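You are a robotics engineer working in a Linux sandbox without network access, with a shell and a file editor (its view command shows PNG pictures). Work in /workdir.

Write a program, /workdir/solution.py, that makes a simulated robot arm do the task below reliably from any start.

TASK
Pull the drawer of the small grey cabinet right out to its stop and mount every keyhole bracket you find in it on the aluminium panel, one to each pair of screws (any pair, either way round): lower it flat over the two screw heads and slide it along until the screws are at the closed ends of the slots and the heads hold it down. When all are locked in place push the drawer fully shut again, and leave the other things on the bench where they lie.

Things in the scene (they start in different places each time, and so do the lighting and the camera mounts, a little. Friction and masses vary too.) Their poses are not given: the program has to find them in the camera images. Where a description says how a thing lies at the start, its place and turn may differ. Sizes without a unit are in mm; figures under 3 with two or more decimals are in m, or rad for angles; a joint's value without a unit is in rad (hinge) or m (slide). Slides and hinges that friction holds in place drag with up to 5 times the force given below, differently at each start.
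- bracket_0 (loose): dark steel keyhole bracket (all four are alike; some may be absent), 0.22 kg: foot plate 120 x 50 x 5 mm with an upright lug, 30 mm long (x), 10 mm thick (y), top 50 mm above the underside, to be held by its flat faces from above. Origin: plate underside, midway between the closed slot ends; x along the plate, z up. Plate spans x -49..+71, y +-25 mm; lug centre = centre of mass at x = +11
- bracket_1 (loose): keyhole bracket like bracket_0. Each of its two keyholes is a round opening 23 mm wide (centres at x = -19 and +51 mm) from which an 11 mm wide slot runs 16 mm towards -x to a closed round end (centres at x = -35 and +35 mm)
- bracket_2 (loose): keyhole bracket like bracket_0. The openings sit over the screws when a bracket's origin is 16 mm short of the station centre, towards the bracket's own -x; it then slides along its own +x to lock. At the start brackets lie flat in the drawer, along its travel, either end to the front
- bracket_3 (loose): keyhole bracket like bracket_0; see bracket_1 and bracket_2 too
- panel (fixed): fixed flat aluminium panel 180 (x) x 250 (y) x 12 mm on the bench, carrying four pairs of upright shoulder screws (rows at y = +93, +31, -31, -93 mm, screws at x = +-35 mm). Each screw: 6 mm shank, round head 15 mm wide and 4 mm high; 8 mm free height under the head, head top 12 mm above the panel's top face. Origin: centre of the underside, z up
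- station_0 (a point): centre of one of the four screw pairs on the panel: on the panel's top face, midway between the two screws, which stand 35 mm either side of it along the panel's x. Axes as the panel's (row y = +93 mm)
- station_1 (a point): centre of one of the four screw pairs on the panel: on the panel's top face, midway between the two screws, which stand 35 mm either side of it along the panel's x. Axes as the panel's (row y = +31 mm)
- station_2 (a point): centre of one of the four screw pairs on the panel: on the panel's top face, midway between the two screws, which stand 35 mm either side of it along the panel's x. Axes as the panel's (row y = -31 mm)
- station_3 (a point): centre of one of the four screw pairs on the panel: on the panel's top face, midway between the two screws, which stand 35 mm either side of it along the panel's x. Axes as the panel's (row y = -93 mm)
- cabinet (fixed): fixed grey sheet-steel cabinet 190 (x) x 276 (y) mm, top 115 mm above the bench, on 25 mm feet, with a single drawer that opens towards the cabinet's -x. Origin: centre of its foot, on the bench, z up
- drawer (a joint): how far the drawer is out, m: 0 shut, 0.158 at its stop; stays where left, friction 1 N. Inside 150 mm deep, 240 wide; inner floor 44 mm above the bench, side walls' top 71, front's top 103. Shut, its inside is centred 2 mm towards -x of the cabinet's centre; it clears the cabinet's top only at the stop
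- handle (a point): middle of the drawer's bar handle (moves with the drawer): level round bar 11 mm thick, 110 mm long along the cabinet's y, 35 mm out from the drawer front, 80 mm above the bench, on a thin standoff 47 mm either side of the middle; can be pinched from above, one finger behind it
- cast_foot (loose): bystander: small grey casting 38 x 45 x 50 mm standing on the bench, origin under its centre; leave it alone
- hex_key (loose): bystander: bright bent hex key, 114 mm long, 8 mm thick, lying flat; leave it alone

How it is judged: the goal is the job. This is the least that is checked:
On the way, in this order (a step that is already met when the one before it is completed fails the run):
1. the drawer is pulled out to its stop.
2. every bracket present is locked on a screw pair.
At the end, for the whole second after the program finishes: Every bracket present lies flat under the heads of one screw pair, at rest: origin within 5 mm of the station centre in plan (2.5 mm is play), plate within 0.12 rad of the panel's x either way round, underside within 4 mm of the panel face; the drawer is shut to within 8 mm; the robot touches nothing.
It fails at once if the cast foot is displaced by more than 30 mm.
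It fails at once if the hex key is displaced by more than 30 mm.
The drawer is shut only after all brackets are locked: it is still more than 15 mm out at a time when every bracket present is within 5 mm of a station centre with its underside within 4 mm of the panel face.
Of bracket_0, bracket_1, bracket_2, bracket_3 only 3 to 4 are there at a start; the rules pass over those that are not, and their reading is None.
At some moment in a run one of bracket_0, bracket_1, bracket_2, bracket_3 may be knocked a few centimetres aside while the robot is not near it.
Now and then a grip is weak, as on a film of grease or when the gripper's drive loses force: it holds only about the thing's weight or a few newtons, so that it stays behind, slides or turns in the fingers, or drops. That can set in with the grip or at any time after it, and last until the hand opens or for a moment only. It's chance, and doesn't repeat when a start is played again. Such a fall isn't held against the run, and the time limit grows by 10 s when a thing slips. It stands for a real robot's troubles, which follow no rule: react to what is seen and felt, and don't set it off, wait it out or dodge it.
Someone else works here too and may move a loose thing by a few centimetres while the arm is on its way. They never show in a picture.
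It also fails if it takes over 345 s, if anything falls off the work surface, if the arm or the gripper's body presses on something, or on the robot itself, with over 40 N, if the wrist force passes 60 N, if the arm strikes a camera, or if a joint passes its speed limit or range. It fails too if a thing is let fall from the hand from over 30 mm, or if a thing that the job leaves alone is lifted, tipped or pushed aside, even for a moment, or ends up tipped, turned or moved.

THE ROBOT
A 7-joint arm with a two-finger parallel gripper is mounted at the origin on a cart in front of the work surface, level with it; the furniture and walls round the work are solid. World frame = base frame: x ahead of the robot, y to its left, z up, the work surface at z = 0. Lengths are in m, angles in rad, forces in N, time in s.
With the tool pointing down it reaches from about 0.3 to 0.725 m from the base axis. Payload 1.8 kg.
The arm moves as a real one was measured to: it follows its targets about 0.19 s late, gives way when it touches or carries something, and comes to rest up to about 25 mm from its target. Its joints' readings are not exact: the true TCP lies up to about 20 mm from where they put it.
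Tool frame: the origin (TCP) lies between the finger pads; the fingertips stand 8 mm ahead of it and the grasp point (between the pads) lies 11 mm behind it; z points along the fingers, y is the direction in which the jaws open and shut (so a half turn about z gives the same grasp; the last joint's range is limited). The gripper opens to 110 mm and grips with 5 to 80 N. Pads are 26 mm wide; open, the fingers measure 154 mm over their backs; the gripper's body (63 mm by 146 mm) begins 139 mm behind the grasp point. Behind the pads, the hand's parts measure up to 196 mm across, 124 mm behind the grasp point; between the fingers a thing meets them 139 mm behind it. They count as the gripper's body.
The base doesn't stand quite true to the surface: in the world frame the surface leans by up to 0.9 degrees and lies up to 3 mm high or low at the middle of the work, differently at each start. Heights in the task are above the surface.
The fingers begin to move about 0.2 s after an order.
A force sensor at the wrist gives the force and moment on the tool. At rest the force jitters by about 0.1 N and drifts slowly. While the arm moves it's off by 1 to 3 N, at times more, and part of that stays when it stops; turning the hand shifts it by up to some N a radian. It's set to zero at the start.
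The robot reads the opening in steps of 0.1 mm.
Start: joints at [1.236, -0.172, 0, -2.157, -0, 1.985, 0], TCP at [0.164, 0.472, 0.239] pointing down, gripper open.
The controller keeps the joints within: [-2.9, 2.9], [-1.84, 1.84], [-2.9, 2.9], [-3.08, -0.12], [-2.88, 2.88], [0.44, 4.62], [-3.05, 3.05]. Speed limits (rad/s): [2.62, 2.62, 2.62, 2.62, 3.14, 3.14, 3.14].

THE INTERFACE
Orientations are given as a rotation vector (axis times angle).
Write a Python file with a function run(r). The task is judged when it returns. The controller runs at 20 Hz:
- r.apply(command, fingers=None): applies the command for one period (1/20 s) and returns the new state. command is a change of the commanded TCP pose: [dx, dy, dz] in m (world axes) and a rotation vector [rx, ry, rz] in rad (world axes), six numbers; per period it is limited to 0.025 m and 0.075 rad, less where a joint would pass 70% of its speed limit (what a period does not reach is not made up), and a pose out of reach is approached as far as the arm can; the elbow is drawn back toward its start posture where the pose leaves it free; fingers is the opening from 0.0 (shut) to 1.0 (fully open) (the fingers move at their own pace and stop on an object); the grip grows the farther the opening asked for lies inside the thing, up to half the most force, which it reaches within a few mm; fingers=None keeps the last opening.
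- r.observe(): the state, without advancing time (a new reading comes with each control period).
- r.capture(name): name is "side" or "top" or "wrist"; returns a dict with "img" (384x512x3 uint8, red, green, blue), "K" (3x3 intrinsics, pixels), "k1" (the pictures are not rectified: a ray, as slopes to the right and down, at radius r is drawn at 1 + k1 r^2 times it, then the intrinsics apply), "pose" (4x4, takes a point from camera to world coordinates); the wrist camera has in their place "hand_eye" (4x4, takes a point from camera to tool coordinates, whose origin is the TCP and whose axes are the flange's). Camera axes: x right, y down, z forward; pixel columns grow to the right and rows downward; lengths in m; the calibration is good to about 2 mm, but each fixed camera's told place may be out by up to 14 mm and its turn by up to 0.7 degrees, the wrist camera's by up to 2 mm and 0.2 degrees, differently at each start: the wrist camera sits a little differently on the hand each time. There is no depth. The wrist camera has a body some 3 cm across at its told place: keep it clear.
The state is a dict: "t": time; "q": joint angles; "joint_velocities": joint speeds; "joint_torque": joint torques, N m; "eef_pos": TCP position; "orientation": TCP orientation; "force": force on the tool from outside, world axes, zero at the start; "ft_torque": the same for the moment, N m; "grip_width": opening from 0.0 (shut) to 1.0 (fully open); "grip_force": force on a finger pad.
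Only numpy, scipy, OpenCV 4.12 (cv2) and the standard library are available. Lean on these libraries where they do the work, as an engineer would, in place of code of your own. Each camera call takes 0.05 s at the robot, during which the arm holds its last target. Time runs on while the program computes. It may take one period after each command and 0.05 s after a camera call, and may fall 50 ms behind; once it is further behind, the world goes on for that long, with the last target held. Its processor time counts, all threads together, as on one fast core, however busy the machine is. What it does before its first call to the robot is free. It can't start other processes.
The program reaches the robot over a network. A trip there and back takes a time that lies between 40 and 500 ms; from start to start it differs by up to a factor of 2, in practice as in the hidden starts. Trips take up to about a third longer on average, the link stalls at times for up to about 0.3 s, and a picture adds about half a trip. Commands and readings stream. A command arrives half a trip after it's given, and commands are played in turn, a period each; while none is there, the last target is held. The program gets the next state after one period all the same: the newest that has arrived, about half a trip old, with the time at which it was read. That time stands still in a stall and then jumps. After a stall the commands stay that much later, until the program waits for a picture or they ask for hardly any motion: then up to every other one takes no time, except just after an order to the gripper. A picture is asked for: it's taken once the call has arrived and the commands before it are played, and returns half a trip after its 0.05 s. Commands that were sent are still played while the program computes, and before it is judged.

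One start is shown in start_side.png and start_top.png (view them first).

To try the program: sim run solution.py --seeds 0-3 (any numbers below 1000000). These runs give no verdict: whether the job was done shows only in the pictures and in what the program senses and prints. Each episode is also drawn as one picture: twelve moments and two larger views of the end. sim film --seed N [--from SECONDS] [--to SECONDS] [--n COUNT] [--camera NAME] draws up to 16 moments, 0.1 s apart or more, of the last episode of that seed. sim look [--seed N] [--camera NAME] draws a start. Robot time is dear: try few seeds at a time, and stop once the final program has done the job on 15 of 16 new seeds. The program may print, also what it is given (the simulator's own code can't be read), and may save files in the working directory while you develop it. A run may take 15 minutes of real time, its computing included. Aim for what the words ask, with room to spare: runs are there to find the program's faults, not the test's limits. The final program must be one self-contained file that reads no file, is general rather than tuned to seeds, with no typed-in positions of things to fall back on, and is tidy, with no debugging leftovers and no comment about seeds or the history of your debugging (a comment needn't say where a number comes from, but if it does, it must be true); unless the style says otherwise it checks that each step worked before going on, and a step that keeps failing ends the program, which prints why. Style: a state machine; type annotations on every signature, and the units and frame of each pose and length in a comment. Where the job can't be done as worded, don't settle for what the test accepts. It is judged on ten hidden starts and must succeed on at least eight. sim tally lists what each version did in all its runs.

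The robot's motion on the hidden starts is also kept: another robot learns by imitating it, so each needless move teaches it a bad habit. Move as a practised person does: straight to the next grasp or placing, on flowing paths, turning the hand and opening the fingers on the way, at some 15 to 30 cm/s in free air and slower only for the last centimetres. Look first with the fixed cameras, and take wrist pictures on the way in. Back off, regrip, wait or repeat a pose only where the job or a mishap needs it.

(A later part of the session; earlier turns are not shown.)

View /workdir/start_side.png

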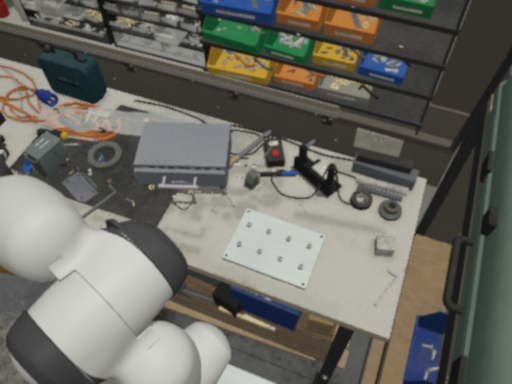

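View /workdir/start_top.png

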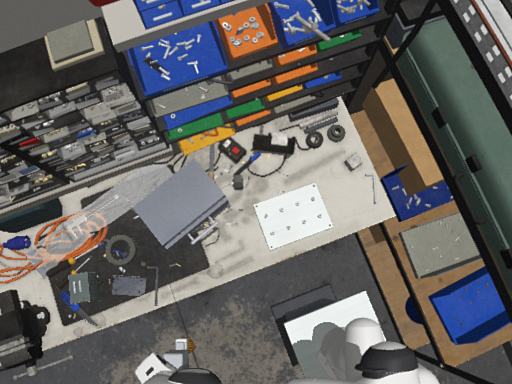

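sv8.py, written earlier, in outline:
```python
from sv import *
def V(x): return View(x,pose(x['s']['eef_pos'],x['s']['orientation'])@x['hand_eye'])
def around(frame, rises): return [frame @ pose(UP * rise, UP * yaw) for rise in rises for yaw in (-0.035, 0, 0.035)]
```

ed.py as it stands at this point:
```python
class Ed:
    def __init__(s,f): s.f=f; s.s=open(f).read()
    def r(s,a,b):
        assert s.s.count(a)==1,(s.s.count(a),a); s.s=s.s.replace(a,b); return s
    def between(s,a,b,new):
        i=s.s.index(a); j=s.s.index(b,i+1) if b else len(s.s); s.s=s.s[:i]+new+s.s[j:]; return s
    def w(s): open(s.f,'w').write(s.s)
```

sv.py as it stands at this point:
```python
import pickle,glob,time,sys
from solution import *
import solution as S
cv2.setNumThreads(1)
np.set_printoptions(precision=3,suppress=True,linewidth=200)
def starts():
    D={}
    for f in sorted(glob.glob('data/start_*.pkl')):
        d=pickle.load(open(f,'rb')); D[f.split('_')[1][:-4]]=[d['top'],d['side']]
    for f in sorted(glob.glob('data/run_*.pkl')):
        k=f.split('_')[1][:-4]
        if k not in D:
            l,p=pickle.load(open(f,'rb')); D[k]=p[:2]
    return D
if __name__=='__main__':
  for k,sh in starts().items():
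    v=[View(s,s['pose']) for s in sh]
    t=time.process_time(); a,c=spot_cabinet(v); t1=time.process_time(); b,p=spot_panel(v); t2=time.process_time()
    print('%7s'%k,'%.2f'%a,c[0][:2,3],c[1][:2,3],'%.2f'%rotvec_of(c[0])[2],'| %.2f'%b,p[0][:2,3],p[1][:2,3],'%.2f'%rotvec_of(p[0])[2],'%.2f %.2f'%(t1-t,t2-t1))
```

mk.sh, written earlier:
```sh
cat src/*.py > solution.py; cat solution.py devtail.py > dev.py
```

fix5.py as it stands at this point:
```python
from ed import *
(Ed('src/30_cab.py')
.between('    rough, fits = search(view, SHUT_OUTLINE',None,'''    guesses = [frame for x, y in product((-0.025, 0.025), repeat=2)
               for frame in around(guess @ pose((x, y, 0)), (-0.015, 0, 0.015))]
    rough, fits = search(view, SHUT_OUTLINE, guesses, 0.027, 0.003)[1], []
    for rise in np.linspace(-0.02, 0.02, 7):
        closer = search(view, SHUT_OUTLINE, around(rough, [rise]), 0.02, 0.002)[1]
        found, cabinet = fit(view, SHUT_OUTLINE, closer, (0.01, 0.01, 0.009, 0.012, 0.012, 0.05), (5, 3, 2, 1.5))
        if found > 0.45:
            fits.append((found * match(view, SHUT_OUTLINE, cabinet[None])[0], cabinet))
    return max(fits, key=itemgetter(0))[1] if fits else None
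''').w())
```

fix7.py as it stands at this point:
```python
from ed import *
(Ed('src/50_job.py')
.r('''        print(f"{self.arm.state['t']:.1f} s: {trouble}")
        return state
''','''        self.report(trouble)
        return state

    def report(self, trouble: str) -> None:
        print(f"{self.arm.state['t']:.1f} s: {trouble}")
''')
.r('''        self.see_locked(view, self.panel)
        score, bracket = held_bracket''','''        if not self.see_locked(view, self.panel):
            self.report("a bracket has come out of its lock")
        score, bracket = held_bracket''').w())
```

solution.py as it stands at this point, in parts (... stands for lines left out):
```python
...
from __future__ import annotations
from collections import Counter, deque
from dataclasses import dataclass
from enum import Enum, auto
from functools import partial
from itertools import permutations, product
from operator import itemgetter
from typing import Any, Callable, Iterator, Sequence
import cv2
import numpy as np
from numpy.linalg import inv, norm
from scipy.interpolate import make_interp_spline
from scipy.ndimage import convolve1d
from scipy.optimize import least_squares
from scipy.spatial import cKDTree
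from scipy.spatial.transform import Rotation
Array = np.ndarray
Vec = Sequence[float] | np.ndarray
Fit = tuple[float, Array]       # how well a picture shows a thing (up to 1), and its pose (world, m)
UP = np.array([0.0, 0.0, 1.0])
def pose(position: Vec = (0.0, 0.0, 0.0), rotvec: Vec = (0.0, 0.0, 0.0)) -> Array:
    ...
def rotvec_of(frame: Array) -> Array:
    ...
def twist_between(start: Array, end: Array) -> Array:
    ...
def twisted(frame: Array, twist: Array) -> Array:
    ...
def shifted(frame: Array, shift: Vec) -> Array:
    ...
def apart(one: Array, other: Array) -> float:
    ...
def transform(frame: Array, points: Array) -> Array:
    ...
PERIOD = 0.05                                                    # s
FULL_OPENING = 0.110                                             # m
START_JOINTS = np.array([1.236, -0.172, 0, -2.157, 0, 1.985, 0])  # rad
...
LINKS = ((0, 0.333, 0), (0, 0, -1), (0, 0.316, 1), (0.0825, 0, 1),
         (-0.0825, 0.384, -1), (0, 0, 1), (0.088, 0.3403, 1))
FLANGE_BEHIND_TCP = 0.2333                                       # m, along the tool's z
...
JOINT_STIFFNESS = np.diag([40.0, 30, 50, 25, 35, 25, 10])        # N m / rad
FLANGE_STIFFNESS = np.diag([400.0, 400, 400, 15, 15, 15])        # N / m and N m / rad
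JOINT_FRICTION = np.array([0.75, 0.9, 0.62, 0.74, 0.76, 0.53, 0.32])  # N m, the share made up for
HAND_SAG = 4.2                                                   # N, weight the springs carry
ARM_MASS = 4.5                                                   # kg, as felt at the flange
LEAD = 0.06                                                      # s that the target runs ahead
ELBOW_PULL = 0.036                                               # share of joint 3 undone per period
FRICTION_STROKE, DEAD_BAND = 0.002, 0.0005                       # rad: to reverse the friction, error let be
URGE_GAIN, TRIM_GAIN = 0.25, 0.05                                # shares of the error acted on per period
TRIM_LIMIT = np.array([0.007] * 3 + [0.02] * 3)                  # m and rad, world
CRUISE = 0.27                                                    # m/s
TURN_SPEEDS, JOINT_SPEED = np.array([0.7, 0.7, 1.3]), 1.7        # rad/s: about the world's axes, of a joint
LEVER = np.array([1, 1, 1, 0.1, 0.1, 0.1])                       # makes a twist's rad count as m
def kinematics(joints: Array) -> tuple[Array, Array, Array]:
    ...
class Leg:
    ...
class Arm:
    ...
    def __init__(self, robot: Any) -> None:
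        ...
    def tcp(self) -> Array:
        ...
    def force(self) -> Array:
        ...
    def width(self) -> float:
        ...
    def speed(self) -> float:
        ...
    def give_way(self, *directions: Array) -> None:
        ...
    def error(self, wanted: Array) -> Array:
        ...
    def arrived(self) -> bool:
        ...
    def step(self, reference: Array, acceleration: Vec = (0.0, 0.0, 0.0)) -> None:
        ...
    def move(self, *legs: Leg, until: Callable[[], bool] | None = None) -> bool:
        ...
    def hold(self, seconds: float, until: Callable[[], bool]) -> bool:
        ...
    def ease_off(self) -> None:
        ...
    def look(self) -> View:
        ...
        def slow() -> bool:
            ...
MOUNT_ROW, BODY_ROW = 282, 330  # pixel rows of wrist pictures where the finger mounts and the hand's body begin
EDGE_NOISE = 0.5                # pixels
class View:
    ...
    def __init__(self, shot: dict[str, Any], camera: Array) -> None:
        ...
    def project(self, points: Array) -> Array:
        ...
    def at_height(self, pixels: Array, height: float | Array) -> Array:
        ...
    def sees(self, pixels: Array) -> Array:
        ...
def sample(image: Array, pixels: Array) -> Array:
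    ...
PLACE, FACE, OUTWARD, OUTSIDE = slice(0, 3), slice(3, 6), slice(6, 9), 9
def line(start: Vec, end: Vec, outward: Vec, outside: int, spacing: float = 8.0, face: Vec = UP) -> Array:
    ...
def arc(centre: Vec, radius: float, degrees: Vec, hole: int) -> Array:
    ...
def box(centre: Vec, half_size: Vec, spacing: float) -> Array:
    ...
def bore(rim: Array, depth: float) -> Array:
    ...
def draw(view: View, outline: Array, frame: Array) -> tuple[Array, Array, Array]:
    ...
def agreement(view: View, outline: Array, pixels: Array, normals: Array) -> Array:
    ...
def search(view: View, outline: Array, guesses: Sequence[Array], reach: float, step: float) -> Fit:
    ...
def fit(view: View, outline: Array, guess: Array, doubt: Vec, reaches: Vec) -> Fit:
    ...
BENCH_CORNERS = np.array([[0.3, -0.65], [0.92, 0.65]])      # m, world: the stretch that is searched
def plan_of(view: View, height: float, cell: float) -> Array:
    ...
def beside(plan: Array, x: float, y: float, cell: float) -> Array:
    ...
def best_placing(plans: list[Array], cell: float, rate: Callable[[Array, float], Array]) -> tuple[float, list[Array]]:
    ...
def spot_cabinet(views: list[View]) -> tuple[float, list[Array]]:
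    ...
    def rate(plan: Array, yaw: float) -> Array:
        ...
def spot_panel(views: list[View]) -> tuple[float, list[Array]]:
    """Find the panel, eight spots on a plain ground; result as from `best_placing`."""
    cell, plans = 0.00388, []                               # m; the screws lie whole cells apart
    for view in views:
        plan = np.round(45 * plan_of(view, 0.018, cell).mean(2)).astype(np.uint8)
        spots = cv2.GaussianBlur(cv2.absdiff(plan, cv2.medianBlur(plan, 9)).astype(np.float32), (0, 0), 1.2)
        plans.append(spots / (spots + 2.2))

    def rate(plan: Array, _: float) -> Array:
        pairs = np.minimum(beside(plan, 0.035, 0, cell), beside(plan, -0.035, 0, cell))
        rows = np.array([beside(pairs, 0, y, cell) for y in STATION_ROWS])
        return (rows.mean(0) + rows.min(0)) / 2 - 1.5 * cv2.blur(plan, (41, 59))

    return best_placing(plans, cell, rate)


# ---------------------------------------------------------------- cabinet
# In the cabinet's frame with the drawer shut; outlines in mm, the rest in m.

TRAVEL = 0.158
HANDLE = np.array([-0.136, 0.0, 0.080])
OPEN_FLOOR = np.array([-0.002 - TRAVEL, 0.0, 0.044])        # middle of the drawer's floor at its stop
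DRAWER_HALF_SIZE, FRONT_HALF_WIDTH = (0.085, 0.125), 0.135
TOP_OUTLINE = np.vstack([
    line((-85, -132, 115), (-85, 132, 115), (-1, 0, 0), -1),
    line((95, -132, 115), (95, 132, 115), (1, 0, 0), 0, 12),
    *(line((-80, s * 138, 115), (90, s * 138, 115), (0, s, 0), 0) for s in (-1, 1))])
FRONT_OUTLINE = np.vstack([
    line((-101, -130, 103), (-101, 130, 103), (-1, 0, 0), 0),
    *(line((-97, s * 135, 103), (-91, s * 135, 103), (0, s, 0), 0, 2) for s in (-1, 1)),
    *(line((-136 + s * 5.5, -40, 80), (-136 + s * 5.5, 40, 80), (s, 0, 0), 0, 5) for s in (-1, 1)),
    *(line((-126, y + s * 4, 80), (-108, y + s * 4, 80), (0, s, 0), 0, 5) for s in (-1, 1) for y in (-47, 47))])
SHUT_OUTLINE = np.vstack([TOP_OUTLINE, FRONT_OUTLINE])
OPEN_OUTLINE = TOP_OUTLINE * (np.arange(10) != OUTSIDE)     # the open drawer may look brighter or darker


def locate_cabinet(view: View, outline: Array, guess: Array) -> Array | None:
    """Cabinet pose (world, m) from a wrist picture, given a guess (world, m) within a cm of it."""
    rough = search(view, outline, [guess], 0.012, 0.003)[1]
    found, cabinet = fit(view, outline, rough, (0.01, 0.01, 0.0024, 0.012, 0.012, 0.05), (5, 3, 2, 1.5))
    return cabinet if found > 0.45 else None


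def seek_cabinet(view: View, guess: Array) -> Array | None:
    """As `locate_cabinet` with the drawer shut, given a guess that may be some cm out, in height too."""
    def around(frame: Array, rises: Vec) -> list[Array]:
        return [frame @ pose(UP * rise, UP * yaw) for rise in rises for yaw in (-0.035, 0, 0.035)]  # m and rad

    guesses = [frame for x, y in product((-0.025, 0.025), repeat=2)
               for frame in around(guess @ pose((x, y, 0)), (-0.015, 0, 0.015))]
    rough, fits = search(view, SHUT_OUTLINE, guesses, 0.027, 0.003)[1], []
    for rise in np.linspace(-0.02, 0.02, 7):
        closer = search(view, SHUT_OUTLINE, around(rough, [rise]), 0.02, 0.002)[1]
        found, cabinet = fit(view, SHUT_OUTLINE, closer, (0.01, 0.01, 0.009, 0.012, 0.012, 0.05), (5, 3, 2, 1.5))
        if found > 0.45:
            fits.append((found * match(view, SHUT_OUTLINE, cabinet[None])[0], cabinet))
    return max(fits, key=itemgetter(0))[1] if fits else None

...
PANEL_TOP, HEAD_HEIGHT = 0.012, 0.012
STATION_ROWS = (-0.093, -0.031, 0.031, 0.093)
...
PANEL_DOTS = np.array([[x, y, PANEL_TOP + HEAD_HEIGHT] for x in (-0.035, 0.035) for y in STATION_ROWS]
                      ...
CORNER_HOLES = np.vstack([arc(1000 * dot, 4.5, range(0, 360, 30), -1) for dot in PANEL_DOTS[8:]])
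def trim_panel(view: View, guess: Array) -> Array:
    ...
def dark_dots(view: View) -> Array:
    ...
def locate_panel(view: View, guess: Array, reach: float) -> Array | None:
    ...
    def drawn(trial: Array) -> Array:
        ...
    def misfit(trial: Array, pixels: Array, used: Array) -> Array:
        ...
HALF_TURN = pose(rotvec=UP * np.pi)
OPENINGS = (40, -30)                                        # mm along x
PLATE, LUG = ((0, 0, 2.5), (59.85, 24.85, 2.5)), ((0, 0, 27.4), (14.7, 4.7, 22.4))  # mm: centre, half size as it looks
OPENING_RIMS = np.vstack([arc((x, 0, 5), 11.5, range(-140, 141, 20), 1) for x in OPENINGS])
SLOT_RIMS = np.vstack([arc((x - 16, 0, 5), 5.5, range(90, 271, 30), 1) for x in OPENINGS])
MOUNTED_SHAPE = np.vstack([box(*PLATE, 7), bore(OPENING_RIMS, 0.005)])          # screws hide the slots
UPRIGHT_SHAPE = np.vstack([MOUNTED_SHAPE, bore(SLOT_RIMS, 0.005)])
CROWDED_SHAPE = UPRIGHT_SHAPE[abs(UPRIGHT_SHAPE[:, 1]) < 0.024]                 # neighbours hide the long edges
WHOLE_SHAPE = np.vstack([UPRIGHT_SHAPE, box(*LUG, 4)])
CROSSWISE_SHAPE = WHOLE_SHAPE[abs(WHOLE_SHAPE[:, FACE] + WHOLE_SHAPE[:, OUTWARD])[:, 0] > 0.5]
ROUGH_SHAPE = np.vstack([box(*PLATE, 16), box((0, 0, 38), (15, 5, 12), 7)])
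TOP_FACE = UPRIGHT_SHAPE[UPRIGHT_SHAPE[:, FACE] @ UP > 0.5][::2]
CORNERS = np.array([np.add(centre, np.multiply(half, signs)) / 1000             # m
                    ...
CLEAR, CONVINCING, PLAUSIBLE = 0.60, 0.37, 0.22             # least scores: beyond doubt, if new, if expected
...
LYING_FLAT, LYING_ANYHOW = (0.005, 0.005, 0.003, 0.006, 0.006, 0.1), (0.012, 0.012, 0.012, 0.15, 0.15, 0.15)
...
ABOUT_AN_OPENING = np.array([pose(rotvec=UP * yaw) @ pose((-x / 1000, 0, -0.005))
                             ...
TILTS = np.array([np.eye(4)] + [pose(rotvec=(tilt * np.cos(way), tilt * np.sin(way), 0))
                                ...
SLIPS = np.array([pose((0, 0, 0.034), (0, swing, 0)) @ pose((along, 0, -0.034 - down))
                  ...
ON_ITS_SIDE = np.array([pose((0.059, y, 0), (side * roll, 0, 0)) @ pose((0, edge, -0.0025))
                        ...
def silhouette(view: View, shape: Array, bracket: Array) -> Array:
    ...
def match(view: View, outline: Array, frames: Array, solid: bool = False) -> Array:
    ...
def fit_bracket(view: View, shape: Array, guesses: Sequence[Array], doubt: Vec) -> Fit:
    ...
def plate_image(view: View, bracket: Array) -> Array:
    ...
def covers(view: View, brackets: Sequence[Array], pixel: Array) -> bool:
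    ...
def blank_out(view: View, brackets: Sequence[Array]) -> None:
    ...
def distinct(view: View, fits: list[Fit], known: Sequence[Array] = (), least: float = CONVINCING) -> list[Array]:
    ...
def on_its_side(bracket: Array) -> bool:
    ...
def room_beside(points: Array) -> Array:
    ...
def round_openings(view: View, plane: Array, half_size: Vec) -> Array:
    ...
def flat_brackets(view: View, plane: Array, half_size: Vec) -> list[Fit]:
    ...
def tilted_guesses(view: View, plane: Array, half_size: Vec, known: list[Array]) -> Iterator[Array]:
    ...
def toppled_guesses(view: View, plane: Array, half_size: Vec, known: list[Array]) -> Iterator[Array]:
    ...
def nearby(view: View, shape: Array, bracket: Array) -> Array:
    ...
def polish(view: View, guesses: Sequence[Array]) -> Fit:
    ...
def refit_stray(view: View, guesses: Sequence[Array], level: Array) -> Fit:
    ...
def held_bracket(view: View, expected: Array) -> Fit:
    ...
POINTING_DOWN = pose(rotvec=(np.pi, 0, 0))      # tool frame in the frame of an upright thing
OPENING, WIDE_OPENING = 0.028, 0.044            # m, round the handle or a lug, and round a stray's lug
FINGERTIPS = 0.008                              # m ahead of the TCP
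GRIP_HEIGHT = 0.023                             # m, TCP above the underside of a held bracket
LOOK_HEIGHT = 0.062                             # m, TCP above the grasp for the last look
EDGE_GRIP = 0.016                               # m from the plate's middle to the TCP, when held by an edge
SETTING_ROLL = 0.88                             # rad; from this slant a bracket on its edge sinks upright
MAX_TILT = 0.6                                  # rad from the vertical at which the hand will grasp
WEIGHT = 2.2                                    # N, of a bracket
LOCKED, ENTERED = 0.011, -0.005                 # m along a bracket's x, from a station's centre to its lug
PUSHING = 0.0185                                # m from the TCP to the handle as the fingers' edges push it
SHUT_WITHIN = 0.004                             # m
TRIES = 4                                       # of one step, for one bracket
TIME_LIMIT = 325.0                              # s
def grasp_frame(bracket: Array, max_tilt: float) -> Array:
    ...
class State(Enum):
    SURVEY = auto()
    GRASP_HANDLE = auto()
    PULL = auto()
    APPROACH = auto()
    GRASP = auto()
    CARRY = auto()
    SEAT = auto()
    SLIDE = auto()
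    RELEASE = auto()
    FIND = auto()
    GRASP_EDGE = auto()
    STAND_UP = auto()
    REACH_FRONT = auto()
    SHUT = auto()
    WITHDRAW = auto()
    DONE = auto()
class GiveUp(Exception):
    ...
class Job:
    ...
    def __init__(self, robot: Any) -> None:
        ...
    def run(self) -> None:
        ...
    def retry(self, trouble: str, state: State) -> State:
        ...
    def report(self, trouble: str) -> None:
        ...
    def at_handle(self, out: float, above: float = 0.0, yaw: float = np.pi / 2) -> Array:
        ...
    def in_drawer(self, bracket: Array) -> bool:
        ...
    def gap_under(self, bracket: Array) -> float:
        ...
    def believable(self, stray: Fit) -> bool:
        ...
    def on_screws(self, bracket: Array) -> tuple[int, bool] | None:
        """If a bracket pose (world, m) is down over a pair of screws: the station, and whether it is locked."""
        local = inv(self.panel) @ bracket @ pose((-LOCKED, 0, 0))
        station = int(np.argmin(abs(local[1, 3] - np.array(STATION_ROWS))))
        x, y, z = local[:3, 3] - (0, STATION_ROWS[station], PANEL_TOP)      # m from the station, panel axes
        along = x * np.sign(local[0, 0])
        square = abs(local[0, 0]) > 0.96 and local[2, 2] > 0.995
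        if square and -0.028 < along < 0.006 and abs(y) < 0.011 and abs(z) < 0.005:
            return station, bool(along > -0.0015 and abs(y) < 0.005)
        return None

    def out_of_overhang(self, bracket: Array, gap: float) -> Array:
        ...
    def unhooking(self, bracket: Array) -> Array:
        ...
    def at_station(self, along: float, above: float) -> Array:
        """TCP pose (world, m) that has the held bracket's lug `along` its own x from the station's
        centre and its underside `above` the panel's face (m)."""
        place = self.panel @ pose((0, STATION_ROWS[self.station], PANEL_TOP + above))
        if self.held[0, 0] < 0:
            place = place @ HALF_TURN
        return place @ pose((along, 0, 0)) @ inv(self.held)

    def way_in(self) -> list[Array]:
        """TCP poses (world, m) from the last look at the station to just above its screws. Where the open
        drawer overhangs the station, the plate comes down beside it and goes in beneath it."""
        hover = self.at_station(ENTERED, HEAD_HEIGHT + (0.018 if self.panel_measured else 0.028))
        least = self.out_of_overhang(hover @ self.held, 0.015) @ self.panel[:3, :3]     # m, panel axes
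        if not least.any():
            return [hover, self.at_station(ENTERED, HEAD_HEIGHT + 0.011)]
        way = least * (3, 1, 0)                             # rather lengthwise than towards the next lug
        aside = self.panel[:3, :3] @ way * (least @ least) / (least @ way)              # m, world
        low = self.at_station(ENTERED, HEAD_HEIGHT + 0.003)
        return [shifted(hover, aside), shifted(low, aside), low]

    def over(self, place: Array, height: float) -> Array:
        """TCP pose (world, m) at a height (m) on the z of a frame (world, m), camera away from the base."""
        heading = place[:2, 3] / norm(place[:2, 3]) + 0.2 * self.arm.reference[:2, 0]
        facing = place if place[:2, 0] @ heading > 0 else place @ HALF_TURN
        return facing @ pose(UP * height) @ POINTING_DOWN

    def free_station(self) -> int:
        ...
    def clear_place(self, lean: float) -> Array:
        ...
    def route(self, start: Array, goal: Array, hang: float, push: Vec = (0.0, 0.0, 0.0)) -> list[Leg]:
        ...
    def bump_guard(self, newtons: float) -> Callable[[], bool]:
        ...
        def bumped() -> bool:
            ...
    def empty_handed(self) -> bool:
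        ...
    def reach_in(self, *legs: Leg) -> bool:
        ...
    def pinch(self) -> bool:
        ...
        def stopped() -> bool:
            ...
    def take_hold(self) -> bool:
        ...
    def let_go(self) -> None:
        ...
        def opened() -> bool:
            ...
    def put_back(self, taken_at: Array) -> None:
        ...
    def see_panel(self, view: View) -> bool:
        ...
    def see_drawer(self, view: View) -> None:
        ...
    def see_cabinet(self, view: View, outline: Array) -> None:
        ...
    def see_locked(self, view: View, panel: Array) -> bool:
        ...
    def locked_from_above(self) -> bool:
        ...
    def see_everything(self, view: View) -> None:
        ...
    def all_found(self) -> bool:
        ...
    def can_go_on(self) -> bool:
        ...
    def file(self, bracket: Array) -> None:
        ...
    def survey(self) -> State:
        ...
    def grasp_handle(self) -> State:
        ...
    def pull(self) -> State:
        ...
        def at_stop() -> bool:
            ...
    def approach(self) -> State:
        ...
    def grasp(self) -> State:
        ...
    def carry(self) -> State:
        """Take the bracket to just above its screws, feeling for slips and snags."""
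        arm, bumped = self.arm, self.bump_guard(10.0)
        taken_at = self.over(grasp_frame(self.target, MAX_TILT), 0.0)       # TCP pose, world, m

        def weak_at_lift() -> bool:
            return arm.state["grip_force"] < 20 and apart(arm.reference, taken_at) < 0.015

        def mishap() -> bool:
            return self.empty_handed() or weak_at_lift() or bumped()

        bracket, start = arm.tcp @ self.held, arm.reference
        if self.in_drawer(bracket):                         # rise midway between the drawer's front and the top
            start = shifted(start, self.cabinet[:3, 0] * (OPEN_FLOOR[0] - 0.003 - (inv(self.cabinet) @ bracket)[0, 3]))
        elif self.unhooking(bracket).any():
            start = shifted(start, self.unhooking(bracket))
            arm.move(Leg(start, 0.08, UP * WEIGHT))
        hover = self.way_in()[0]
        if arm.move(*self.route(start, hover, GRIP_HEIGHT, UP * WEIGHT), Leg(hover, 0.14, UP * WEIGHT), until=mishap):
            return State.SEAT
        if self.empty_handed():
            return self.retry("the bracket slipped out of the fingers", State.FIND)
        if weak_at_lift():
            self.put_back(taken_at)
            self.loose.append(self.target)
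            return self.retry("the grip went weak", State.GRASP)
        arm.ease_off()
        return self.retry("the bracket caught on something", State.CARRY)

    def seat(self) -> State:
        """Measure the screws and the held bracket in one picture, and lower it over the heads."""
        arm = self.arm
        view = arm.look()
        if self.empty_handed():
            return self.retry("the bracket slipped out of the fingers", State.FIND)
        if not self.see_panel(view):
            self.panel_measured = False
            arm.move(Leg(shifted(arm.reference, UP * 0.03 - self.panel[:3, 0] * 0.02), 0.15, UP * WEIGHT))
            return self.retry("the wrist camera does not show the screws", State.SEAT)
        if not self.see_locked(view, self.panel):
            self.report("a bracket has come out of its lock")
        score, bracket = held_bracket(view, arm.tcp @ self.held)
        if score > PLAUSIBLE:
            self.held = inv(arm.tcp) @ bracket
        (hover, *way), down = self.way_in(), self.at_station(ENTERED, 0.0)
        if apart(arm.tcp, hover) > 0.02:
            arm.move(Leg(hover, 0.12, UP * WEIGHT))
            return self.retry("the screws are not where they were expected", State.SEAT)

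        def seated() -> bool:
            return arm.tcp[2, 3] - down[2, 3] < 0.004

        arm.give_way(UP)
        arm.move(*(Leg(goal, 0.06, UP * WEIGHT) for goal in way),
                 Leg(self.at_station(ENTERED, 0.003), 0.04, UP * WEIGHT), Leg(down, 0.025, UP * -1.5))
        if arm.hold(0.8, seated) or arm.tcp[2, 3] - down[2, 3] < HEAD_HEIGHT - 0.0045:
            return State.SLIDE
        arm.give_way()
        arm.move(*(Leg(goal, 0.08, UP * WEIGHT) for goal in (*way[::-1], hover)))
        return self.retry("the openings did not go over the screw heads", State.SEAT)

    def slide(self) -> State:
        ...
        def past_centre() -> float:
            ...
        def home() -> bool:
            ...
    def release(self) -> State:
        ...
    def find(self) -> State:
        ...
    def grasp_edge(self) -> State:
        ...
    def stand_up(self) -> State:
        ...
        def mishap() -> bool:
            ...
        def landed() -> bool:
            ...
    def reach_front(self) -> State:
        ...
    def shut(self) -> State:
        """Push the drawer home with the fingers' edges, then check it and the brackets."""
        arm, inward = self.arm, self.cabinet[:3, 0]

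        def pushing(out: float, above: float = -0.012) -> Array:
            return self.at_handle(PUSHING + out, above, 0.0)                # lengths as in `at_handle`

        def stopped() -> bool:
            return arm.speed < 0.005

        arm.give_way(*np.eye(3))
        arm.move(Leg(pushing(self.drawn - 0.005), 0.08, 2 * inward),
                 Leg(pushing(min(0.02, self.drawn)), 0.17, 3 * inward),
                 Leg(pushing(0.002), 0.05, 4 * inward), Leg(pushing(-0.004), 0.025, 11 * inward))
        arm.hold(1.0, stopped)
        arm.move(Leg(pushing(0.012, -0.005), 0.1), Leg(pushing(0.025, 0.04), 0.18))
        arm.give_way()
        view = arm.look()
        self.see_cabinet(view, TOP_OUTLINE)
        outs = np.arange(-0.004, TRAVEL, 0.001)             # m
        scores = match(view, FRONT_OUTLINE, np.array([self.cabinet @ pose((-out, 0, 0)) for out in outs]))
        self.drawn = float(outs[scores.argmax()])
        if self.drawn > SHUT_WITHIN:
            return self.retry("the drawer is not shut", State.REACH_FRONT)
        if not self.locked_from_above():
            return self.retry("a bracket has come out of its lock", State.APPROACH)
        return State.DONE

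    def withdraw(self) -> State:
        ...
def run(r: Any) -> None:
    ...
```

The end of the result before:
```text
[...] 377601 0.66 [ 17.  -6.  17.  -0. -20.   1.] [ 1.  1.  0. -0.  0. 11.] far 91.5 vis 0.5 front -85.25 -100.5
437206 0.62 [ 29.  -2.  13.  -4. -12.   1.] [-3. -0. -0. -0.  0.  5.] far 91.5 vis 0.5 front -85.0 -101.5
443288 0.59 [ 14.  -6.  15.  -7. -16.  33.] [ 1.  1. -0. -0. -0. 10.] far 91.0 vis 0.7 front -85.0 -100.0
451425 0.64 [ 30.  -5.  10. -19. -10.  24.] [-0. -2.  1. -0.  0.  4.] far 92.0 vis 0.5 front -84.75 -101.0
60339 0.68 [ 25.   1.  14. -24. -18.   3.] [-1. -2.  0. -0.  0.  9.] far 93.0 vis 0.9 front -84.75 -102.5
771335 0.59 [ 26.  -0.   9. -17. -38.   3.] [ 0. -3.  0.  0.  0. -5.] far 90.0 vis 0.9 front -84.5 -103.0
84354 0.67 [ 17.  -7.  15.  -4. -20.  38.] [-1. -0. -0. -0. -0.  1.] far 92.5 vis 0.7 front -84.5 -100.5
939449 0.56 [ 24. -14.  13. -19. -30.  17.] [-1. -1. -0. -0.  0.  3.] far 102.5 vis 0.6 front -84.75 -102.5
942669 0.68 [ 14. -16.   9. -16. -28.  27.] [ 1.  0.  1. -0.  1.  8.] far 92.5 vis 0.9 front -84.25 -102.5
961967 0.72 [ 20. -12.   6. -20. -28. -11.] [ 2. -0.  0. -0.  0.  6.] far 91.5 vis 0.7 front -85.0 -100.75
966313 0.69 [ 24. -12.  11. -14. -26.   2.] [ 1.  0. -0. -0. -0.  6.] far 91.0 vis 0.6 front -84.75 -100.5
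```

```bash
cd /workdir && cat > sv11.py <<'EOF'
from sv8 import *
TR=pickle.load(open('truth.pkl','rb'))
def outl(far,sp,st,cap):
    top=np.vstack([line((-85,-132,115),(-85,132,115),(-1,0,0),-1,sp),line((far,-132,115),(far,132,115),(1,0,0),0,12),*(line((-80,s*138,115),(88,s*138,115),(0,s,0),0) for s in(-1,1))])
    fr=np.vstack([line((-101,-130,103),(-101,130,103),(-1,0,0),0,sp),*(line((-97,s*135,103),(-91,s*135,103),(0,s,0),0,2) for s in(-1,1)),
      *(line((-136+s*5.5,-40,80),(-136+s*5.5,40,80),(s,0,0),0,5 if sp==8 else 8) for s in(-1,1)),*(line((-126,y+s*4,80),(-108,y+s*4,80),(0,s,0),0,st) for s in(-1,1) for y in(-47,47))])
    return np.vstack([top,fr])
def seek(view,guess,o,tilt,pw,reaches):
    G=[g for a,b in product((-.025,.025),repeat=2) for g in around(guess@pose((a,b,0)),(-.015,0,.015))]
    rough=search(view,o,G,.027,.003)[1]; F=[]
    for rise in np.linspace(-0.02, 0.02, 9):
        s0,closer = search(view, o, around(rough, [rise]), 0.018, 0.0015)
        s,c=fit(view, o, closer, (0.01, 0.01, 0.009, tilt, tilt, 0.05), reaches); m=match(view,o,c[None])[0]; F.append((s**pw*m,c,s))
    return max(F,key=itemgetter(0))
P={f:pickle.load(open(f,'rb'))[1][2] for f in TR}; VV={f:V(x) for f,x in P.items()}
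def ev(a):
    (far,sp,st),tilt,pw,re=a; o=outl(far,sp,st,0); rng=np.random.default_rng(0); E=[];Fo=[];Z=[]
    for f,t in TR.items():
        for i in range(4):
            g=P[f]['job']['cabinet']@pose(rng.uniform(-.012,.012,3)*(i>0),UP*rng.uniform(-.02,.02)*(i>0)); r=seek(VV[f],g,o,tilt,pw,re)
            E.append((transform(inv(t)@r[1],HANDLE)-HANDLE)[2]*1e3); Fo.append(r[2])
    E=np.array(E); return '%s mean %.1f sd %.1f worst %s minfound %.2f'%(a,E.mean(),E.std(),E[np.argsort(-abs(E))[:8]],min(Fo))
from multiprocessing import Pool
with Pool(4) as p:
    for s in p.imap(ev,list(product([(95,8,5),(92,8,5),(92,16,2),(92,24,1.5)],(.012,.005),(1,0.3),[(5,3,2,1.5)]))): print(s)
EOF
time python3 sv11.py
```

```text
((95, 8, 5), 0.012, 1, (5, 3, 2, 1.5)) mean 0.9 sd 3.7 worst [-12. -12. -12. -12.   7.   7.   7.   7.] minfound 0.61
((95, 8, 5), 0.012, 0.3, (5, 3, 2, 1.5)) mean 1.0 sd 3.5 worst [-12.  10.  10.  -9.  -9.  -8.   7.   7.] minfound 0.59
((95, 8, 5), 0.005, 1, (5, 3, 2, 1.5)) mean 0.4 sd 2.8 worst [-7. -7. -7.  7. -7.  6.  6.  6.] minfound 0.51
((95, 8, 5), 0.005, 0.3, (5, 3, 2, 1.5)) mean 0.4 sd 2.8 worst [-7. -7. -7. -7.  6.  6.  6.  6.] minfound 0.51
((92, 8, 5), 0.012, 1, (5, 3, 2, 1.5)) mean 1.7 sd 3.2 worst [-10.   8.   8.   8.   8.  -7.  -7.  -7.] minfound 0.58
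((92, 8, 5), 0.012, 0.3, (5, 3, 2, 1.5)) mean 2.2 sd 4.0 worst [15. 14. 14. 14.  8.  8.  8.  8.] minfound 0.58
((92, 8, 5), 0.005, 1, (5, 3, 2, 1.5)) mean 2.4 sd 2.6 worst [8. 8. 7. 6. 6. 6. 6. 6.] minfound 0.52
((92, 8, 5), 0.005, 0.3, (5, 3, 2, 1.5)) mean 2.5 sd 2.5 worst [8. 8. 7. 6. 6. 6. 6. 6.] minfound 0.52
((92, 16, 2), 0.012, 1, (5, 3, 2, 1.5)) mean 2.2 sd 2.0 worst [7. 7. 7. 7. 6. 6. 6. 5.] minfound 0.56
((92, 16, 2), 0.012, 0.3, (5, 3, 2, 1.5)) mean 2.1 sd 2.1 worst [7. 7. 7. 7. 6. 6. 6. 5.] minfound 0.48
((92, 16, 2), 0.005, 1, (5, 3, 2, 1.5)) mean 2.6 sd 2.0 worst [7. 7. 7. 6. 6. 6. 6. 5.] minfound 0.54
((92, 16, 2), 0.005, 0.3, (5, 3, 2, 1.5)) mean 2.7 sd 1.9 worst [7. 7. 7. 6. 6. 6. 6. 5.] minfound 0.54
((92, 24, 1.5), 0.012, 1, (5, 3, 2, 1.5)) mean 2.0 sd 1.7 worst [7. 7. 6. 6. 5. 4. 4. 4.] minfound 0.55
((92, 24, 1.5), 0.012, 0.3, (5, 3, 2, 1.5)) mean 1.9 sd 1.6 worst [7. 7. 6. 6. 4. 4. 4. 4.] minfound 0.54
((92, 24, 1.5), 0.005, 1, (5, 3, 2, 1.5)) mean 2.7 sd 1.9 worst [7. 7. 6. 6. 6. 6. 6. 6.] minfound 0.56
((92, 24, 1.5), 0.005, 0.3, (5, 3, 2, 1.5)) mean 2.8 sd 1.8 worst [7. 7. 6. 6. 6. 6. 6. 6.] minfound 0.56

real	0m33.980s
user	2m9.684s
sys	0m0.333s
```

```bash
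cd /workdir && cat > fix9.py <<'EOF'
from ed import *
(Ed('src/30_cab.py')
.between('TOP_OUTLINE = ','SHUT_OUTLINE = ','''# Long edges are sampled sparsely, so that they do not outvote the short ones, which give the distance.
TOP_OUTLINE = np.vstack([
    line((-85, -132, 115), (-85, 132, 115), (-1, 0, 0), -1, 18),
    line((92, -132, 115), (92, 132, 115), (1, 0, 0), 0, 12),
    *(line((-80, s * 138, 115), (88, s * 138, 115), (0, s, 0), 0) for s in (-1, 1))])
FRONT_OUTLINE = np.vstack([
    line((-101, -130, 103), (-101, 130, 103), (-1, 0, 0), 0, 24),
    *(line((-136 + s * 5.5, -40, 80), (-136 + s * 5.5, 40, 80), (s, 0, 0), 0) for s in (-1, 1))])
SHORT_EDGES = np.vstack([
    *(line((-97, s * 135, 103), (-91, s * 135, 103), (0, s, 0), 0, 2) for s in (-1, 1)),
    *(line((-126, y + s * 4, 80), (-108, y + s * 4, 80), (0, s, 0), 0, 1.5) for s in (-1, 1) for y in (-47, 47))])
''')
.r("np.vstack([TOP_OUTLINE, FRONT_OUTLINE])","np.vstack([TOP_OUTLINE, FRONT_OUTLINE, SHORT_EDGES])")
.r('''    rough = search(view, outline, [guess], 0.012, 0.003)[1]
    found, cabinet = fit(view, outline, rough, (0.01, 0.01, 0.0024, 0.012, 0.012, 0.05), (5, 3, 2, 1.5))
    return cabinet if found > 0.45 else None
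''','''    fits = []
    for rise in (0.0, -0.006, 0.006, -0.012, 0.012):        # m; another height must fit clearly better
        rough = search(view, outline, [guess @ pose(UP * rise)], 0.016, 0.002)[1]
        found, cabinet = fit(view, outline, rough, (0.01, 0.01, 0.0024, 0.012, 0.012, 0.05), (5, 3, 2, 1.5))
        fits.append((found - 0.12 * bool(rise), cabinet))
    found, cabinet = max(fits, key=itemgetter(0))
    return cabinet if found > 0.45 else None
''')
.r("np.linspace(-0.02, 0.02, 7)","np.linspace(-0.02, 0.02, 9)").r("around(rough, [rise]), 0.02, 0.002)","around(rough, [rise]), 0.018, 0.0015)")
.w())
(Ed('src/50_job.py')
.between('    def way_in(self)','    def over(self','''    def way_in(self) -> list[Leg]:
        """Legs to the last look at the station, and from there to just above its screws. Where the open
        drawer overhangs the station, the plate comes down beside it and goes in beneath it."""
        def leg(above: float, speed: float, shift: Vec = (0.0, 0.0, 0.0)) -> Leg:      # m over the heads, m/s, m world
            return Leg(shifted(self.at_station(ENTERED, HEAD_HEIGHT + above), shift), speed, UP * WEIGHT)

        hover = 0.018 if self.panel_measured else 0.028                                 # m over the heads
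        least = self.out_of_overhang(self.at_station(ENTERED, 0.0) @ self.held, 0.015)  # m, world
        if not least.any():
            return [leg(hover, 0.14), leg(0.011, 0.06)]
        way = least + 2 * self.panel[:3, 0] * (least @ self.panel[:3, 0])   # rather lengthwise than at the next lug
        aside = way * (least @ least) / (least @ way)                                   # m, world
        return [leg(hover, 0.14, aside), leg(0.004, 0.06, aside), leg(0.003, 0.06), leg(0.0, 0.012)]

''')
.r('''        if arm.move(*self.route(start, hover, GRIP_HEIGHT, UP * WEIGHT), Leg(hover, 0.14, UP * WEIGHT), until=mishap):''',
'''        if arm.move(*self.route(start, hover.goal, GRIP_HEIGHT, UP * WEIGHT), hover, until=mishap):''')
.r('''        if apart(arm.tcp, hover) > 0.02:
            arm.move(Leg(hover, 0.12, UP * WEIGHT))
''','''        if apart(arm.tcp, hover.goal) > 0.02:
            arm.move(hover)
''')
.r('''        arm.move(*(Leg(goal, 0.06, UP * WEIGHT) for goal in way),
                 Leg(self.at_station(ENTERED, 0.003), 0.04, UP * WEIGHT), Leg(down, 0.025, UP * -1.5))
''','''        arm.move(*way, Leg(self.at_station(ENTERED, 0.003), 0.04, UP * WEIGHT), Leg(down, 0.025, UP * -1.5))
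''')
.r('''        arm.move(*(Leg(goal, 0.08, UP * WEIGHT) for goal in (*way[::-1], hover)))
''','''        arm.move(*reversed(way), hover)
''')
.r("along > -0.0015 and","along > -0.002 and")
.r("np.arange(-0.004, TRAVEL, 0.001)","np.arange(-0.006, TRAVEL, 0.001)")
.w())
EOF
python3 fix9.py; sh mk.sh; awk 'length>120' solution.py; cat > sv12.py <<'EOF'
from sv import *
np.set_printoptions(precision=0,linewidth=220)
def V(x): return View(x,pose(x['s']['eef_pos'],x['s']['orientation'])@x['hand_eye'])
TR=pickle.load(open('truth.pkl','rb'))
for f,t in TR.items():
  p=pickle.load(open(f,'rb'))[1]; s=f[9:-4].rjust(7)
  for dz in (0,-.01,.01):
    t0=time.process_time(); c=seek_cabinet(V(p[2]),p[2]['job']['cabinet'])@pose(UP*dz); t0=time.process_time()-t0
    E=[c]; sh=''
    for x in p[3:]:
        if x['name']!='wrist': continue
        if x['tag']=='approach' and norm(transform(inv(t),x['s']['eef_pos'])[:2]-OPEN_FLOOR[:2])<.14:
            t1=time.process_time(); n=locate_cabinet(V(x),OPEN_OUTLINE,c); t1=time.process_time()-t1; c=c if n is None else n; E.append(c); sh+='N'*(n is None)
        if x['tag']=='shut':
            v=V(x); n=locate_cabinet(v,TOP_OUTLINE,c); c=c if n is None else n; outs=np.arange(-.006,TRAVEL,.001); sc=match(v,FRONT_OUTLINE,np.array([c@pose((-o,0,0)) for o in outs]))
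            sh+='N'*(n is None)+' out %d %.2f/%.2f'%(round(outs[sc.argmax()]*1e3),sc.max(),sc[outs>.004].max())
    e=np.array([(transform(inv(t)@c,OPEN_FLOOR)-OPEN_FLOOR)[2]*1e3 for c in E])
    s+=' | %s %d %s'%(e[:5],abs(e[3:]).max(initial=0),sh)
  print(s,'%.2f %.2f'%(t0,t1))
EOF
python3 sv12.py
```

```text
 120507 | [ 3.  2. -0.  5. -0.] 6  out -1 0.72/0.36 | [-7. -1. -0.  0.  0.] 0  out -1 0.71/0.35 | [13. 13. 12.  6. -0.] 6  out -1 0.72/0.36 0.09 0.02
 130348 | [4. 4. 1. 0. 1.] 1  out -1 0.49/0.28 | [-6. -6.  1.  0.  1.] 2  out -1 0.49/0.29 | [14. 14.  1.  0.  1.] 2  out -1 0.49/0.29 0.09 0.02
 143640 | [ 1.  1.  1. -0. -0.] 1  out -1 0.78/0.34 | [-9. -9. -9.  0.  0.] 1  out -1 0.75/0.28 | [11. 11. 11.  0.  0.] 1  out -1 0.74/0.27 0.08 0.01
 164679 | [ 1.  1. -1. -1. -3.] 2  out -2 0.69/0.33 | [-9. -9. -1. -1. -3.] 2  out -2 0.69/0.33 | [11. 11. -1. -1. -3.] 2  out -2 0.69/0.33 0.09 0.02
 166551 | [ 0.  0. -2. -1.  0.] 1  out -1 0.77/0.50 | [-10. -10.  -2.  -1.   0.] 1  out -1 0.77/0.50 | [10. 10.  7.  7.  0.] 7  out -1 0.77/0.50 0.09 0.02
 193175 | [ 3.  3. -1. -2.  0.] 1  out -2 0.67/0.35 | [-7. -7. -1. -2.  0.] 1  out -2 0.67/0.36 | [13. 13. -1. -2.  0.] 1  out -2 0.68/0.35 0.08 0.02
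 254823 | [ 5.  4. -1. -1.  0.] 1  out -2 0.68/0.46 | [-5. -5. -1. -1.  0.] 0  out -2 0.67/0.46 | [15. 15. -1. -1.  0.] 1  out -2 0.67/0.45 0.09 0.02
 277779 | [-1. -1. -2. -0.  1.] 0  out -1 0.66/0.41 | [-11. -11.  -2.  -0.   0.] 0  out -2 0.66/0.41 | [ 9.  9. -2. -0.  1.] 0  out -2 0.66/0.41 0.10 0.02
 278965 | [3. 1. 1. 1.] 0  out -2 0.71/0.54 | [-7.  1.  1.  1.] 0  out -2 0.71/0.54 | [13. 11. -2.  1.] 0  out -2 0.71/0.54 0.09 0.02
 280197 | [ 0.  0. -3. -2. -1.] 1  out -2 0.73/0.38 | [-10. -10.  -3.  -2.  -1.] 1  out -2 0.72/0.38 | [10. 10. 11. -2. -2.] 2  out -2 0.72/0.38 0.10 0.02
  29946 | [ 4.  3. -0. -0.  0.] 0  out -1 0.61/0.35 | [-6. -7.  0. -0.  0.] 0  out -1 0.61/0.35 | [14. 14. -0. -0.  0.] 0  out -1 0.61/0.35 0.09 0.02
 362615 | [ 2.  2.  2. -0. -1.] 1  out -1 0.63/0.29 | [ -8. -14. -14.  -0.  -1.] 1  out -1 0.64/0.29 | [12. 12. 12. -0. -1.] 1  out -1 0.64/0.29 0.09 0.02
 377601 | [ 2.  2. -0.  0. -0.] 0  out -1 0.66/0.42 | [-8. -8. -0.  0.  1.] 0  out -1 0.65/0.42 | [12. 12. 11.  0.  0.] 0  out -1 0.66/0.42 0.09 0.01
 437206 | [ 2.  2.  2. -2. -0.] 1  out -1 0.74/0.35 | [-8. -8. -8. -2. -1.] 2  out -1 0.75/0.35 | [12. 12. 12. -2. -0.] 2  out -1 0.76/0.35 0.09 0.02
 443288 | [ 2.  2. -1. -1. -1.] 1  out -2 0.69/0.34 | [-8. -8. -1. -0.  0.] 0  out -2 0.69/0.35 | [12. -0. -1. -1. -0.] 1  out -2 0.69/0.34 0.09 0.02
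 451425 | [ 1.  2. -1.  0.  1.] 0  out -1 0.67/0.28 | [-9. -9. -1.  0.  1.] 1  out -1 0.68/0.28 | [11. 12. 12.  0.  1.] 1  out -1 0.67/0.28 0.08 0.02
  60339 | [ 2. -2. -2. -0.] 0  out -2 0.77/0.39 | [-8. -2. -2. -0.] 0  out -2 0.77/0.39 | [12. -2. -2. -1.] 0  out -2 0.77/0.39 0.09 0.02
 771335 | [4. 4. 1. 1.] 0  out -3 0.66/0.39 | [-6. -6.  1.  1.] 0  out -3 0.64/0.38 | [14. 14. 13. 13.] 12  out -4 0.61/0.41 0.09 0.02
  84354 | [ 0.  0.  0.  0. -1.] 5  out -1 0.71/0.34 | [-10. -10. -10.  -9.  -1.] 9  out -1 0.71/0.34 | [10. 10. 10. 10. -1.] 10  out -1 0.71/0.34 0.09 0.01
 939449 | [ 3.  3. -1. -1. -0.] 8  out 0 0.71/0.30 | [-7. -7. -9. -3. -0.] 12  out -1 0.71/0.30 | [13. 13. 12. 12. -0.] 12  out -1 0.71/0.30 0.09 0.02
 942669 | [ 7.  1. -0.  1.  2.] 1  out -1 0.76/0.30 | [-3. -3. -0.  1.  2.] 1  out -1 0.76/0.30 | [17. 17. 16. 14. 13.] 13  out -1 0.76/0.30 0.09 0.01
 961967 | [ 2.  2. -1.  1.  1.] 2  out -2 0.83/0.41 | [-8. -8. -1.  1.  1.] 2  out -2 0.83/0.42 | [12.  0. -1.  1.  1.] 2  out -2 0.83/0.42 0.09 0.02
 966313 | [-0. -0. -1. -4.  0.] 3  out -1 0.56/0.33 | [-10. -10.  -1.  -4.   0.] 3  out -1 0.56/0.33 | [10.  4. -1. -1.  1.] 0  out -1 0.57/0.34 0.09 0.02
```

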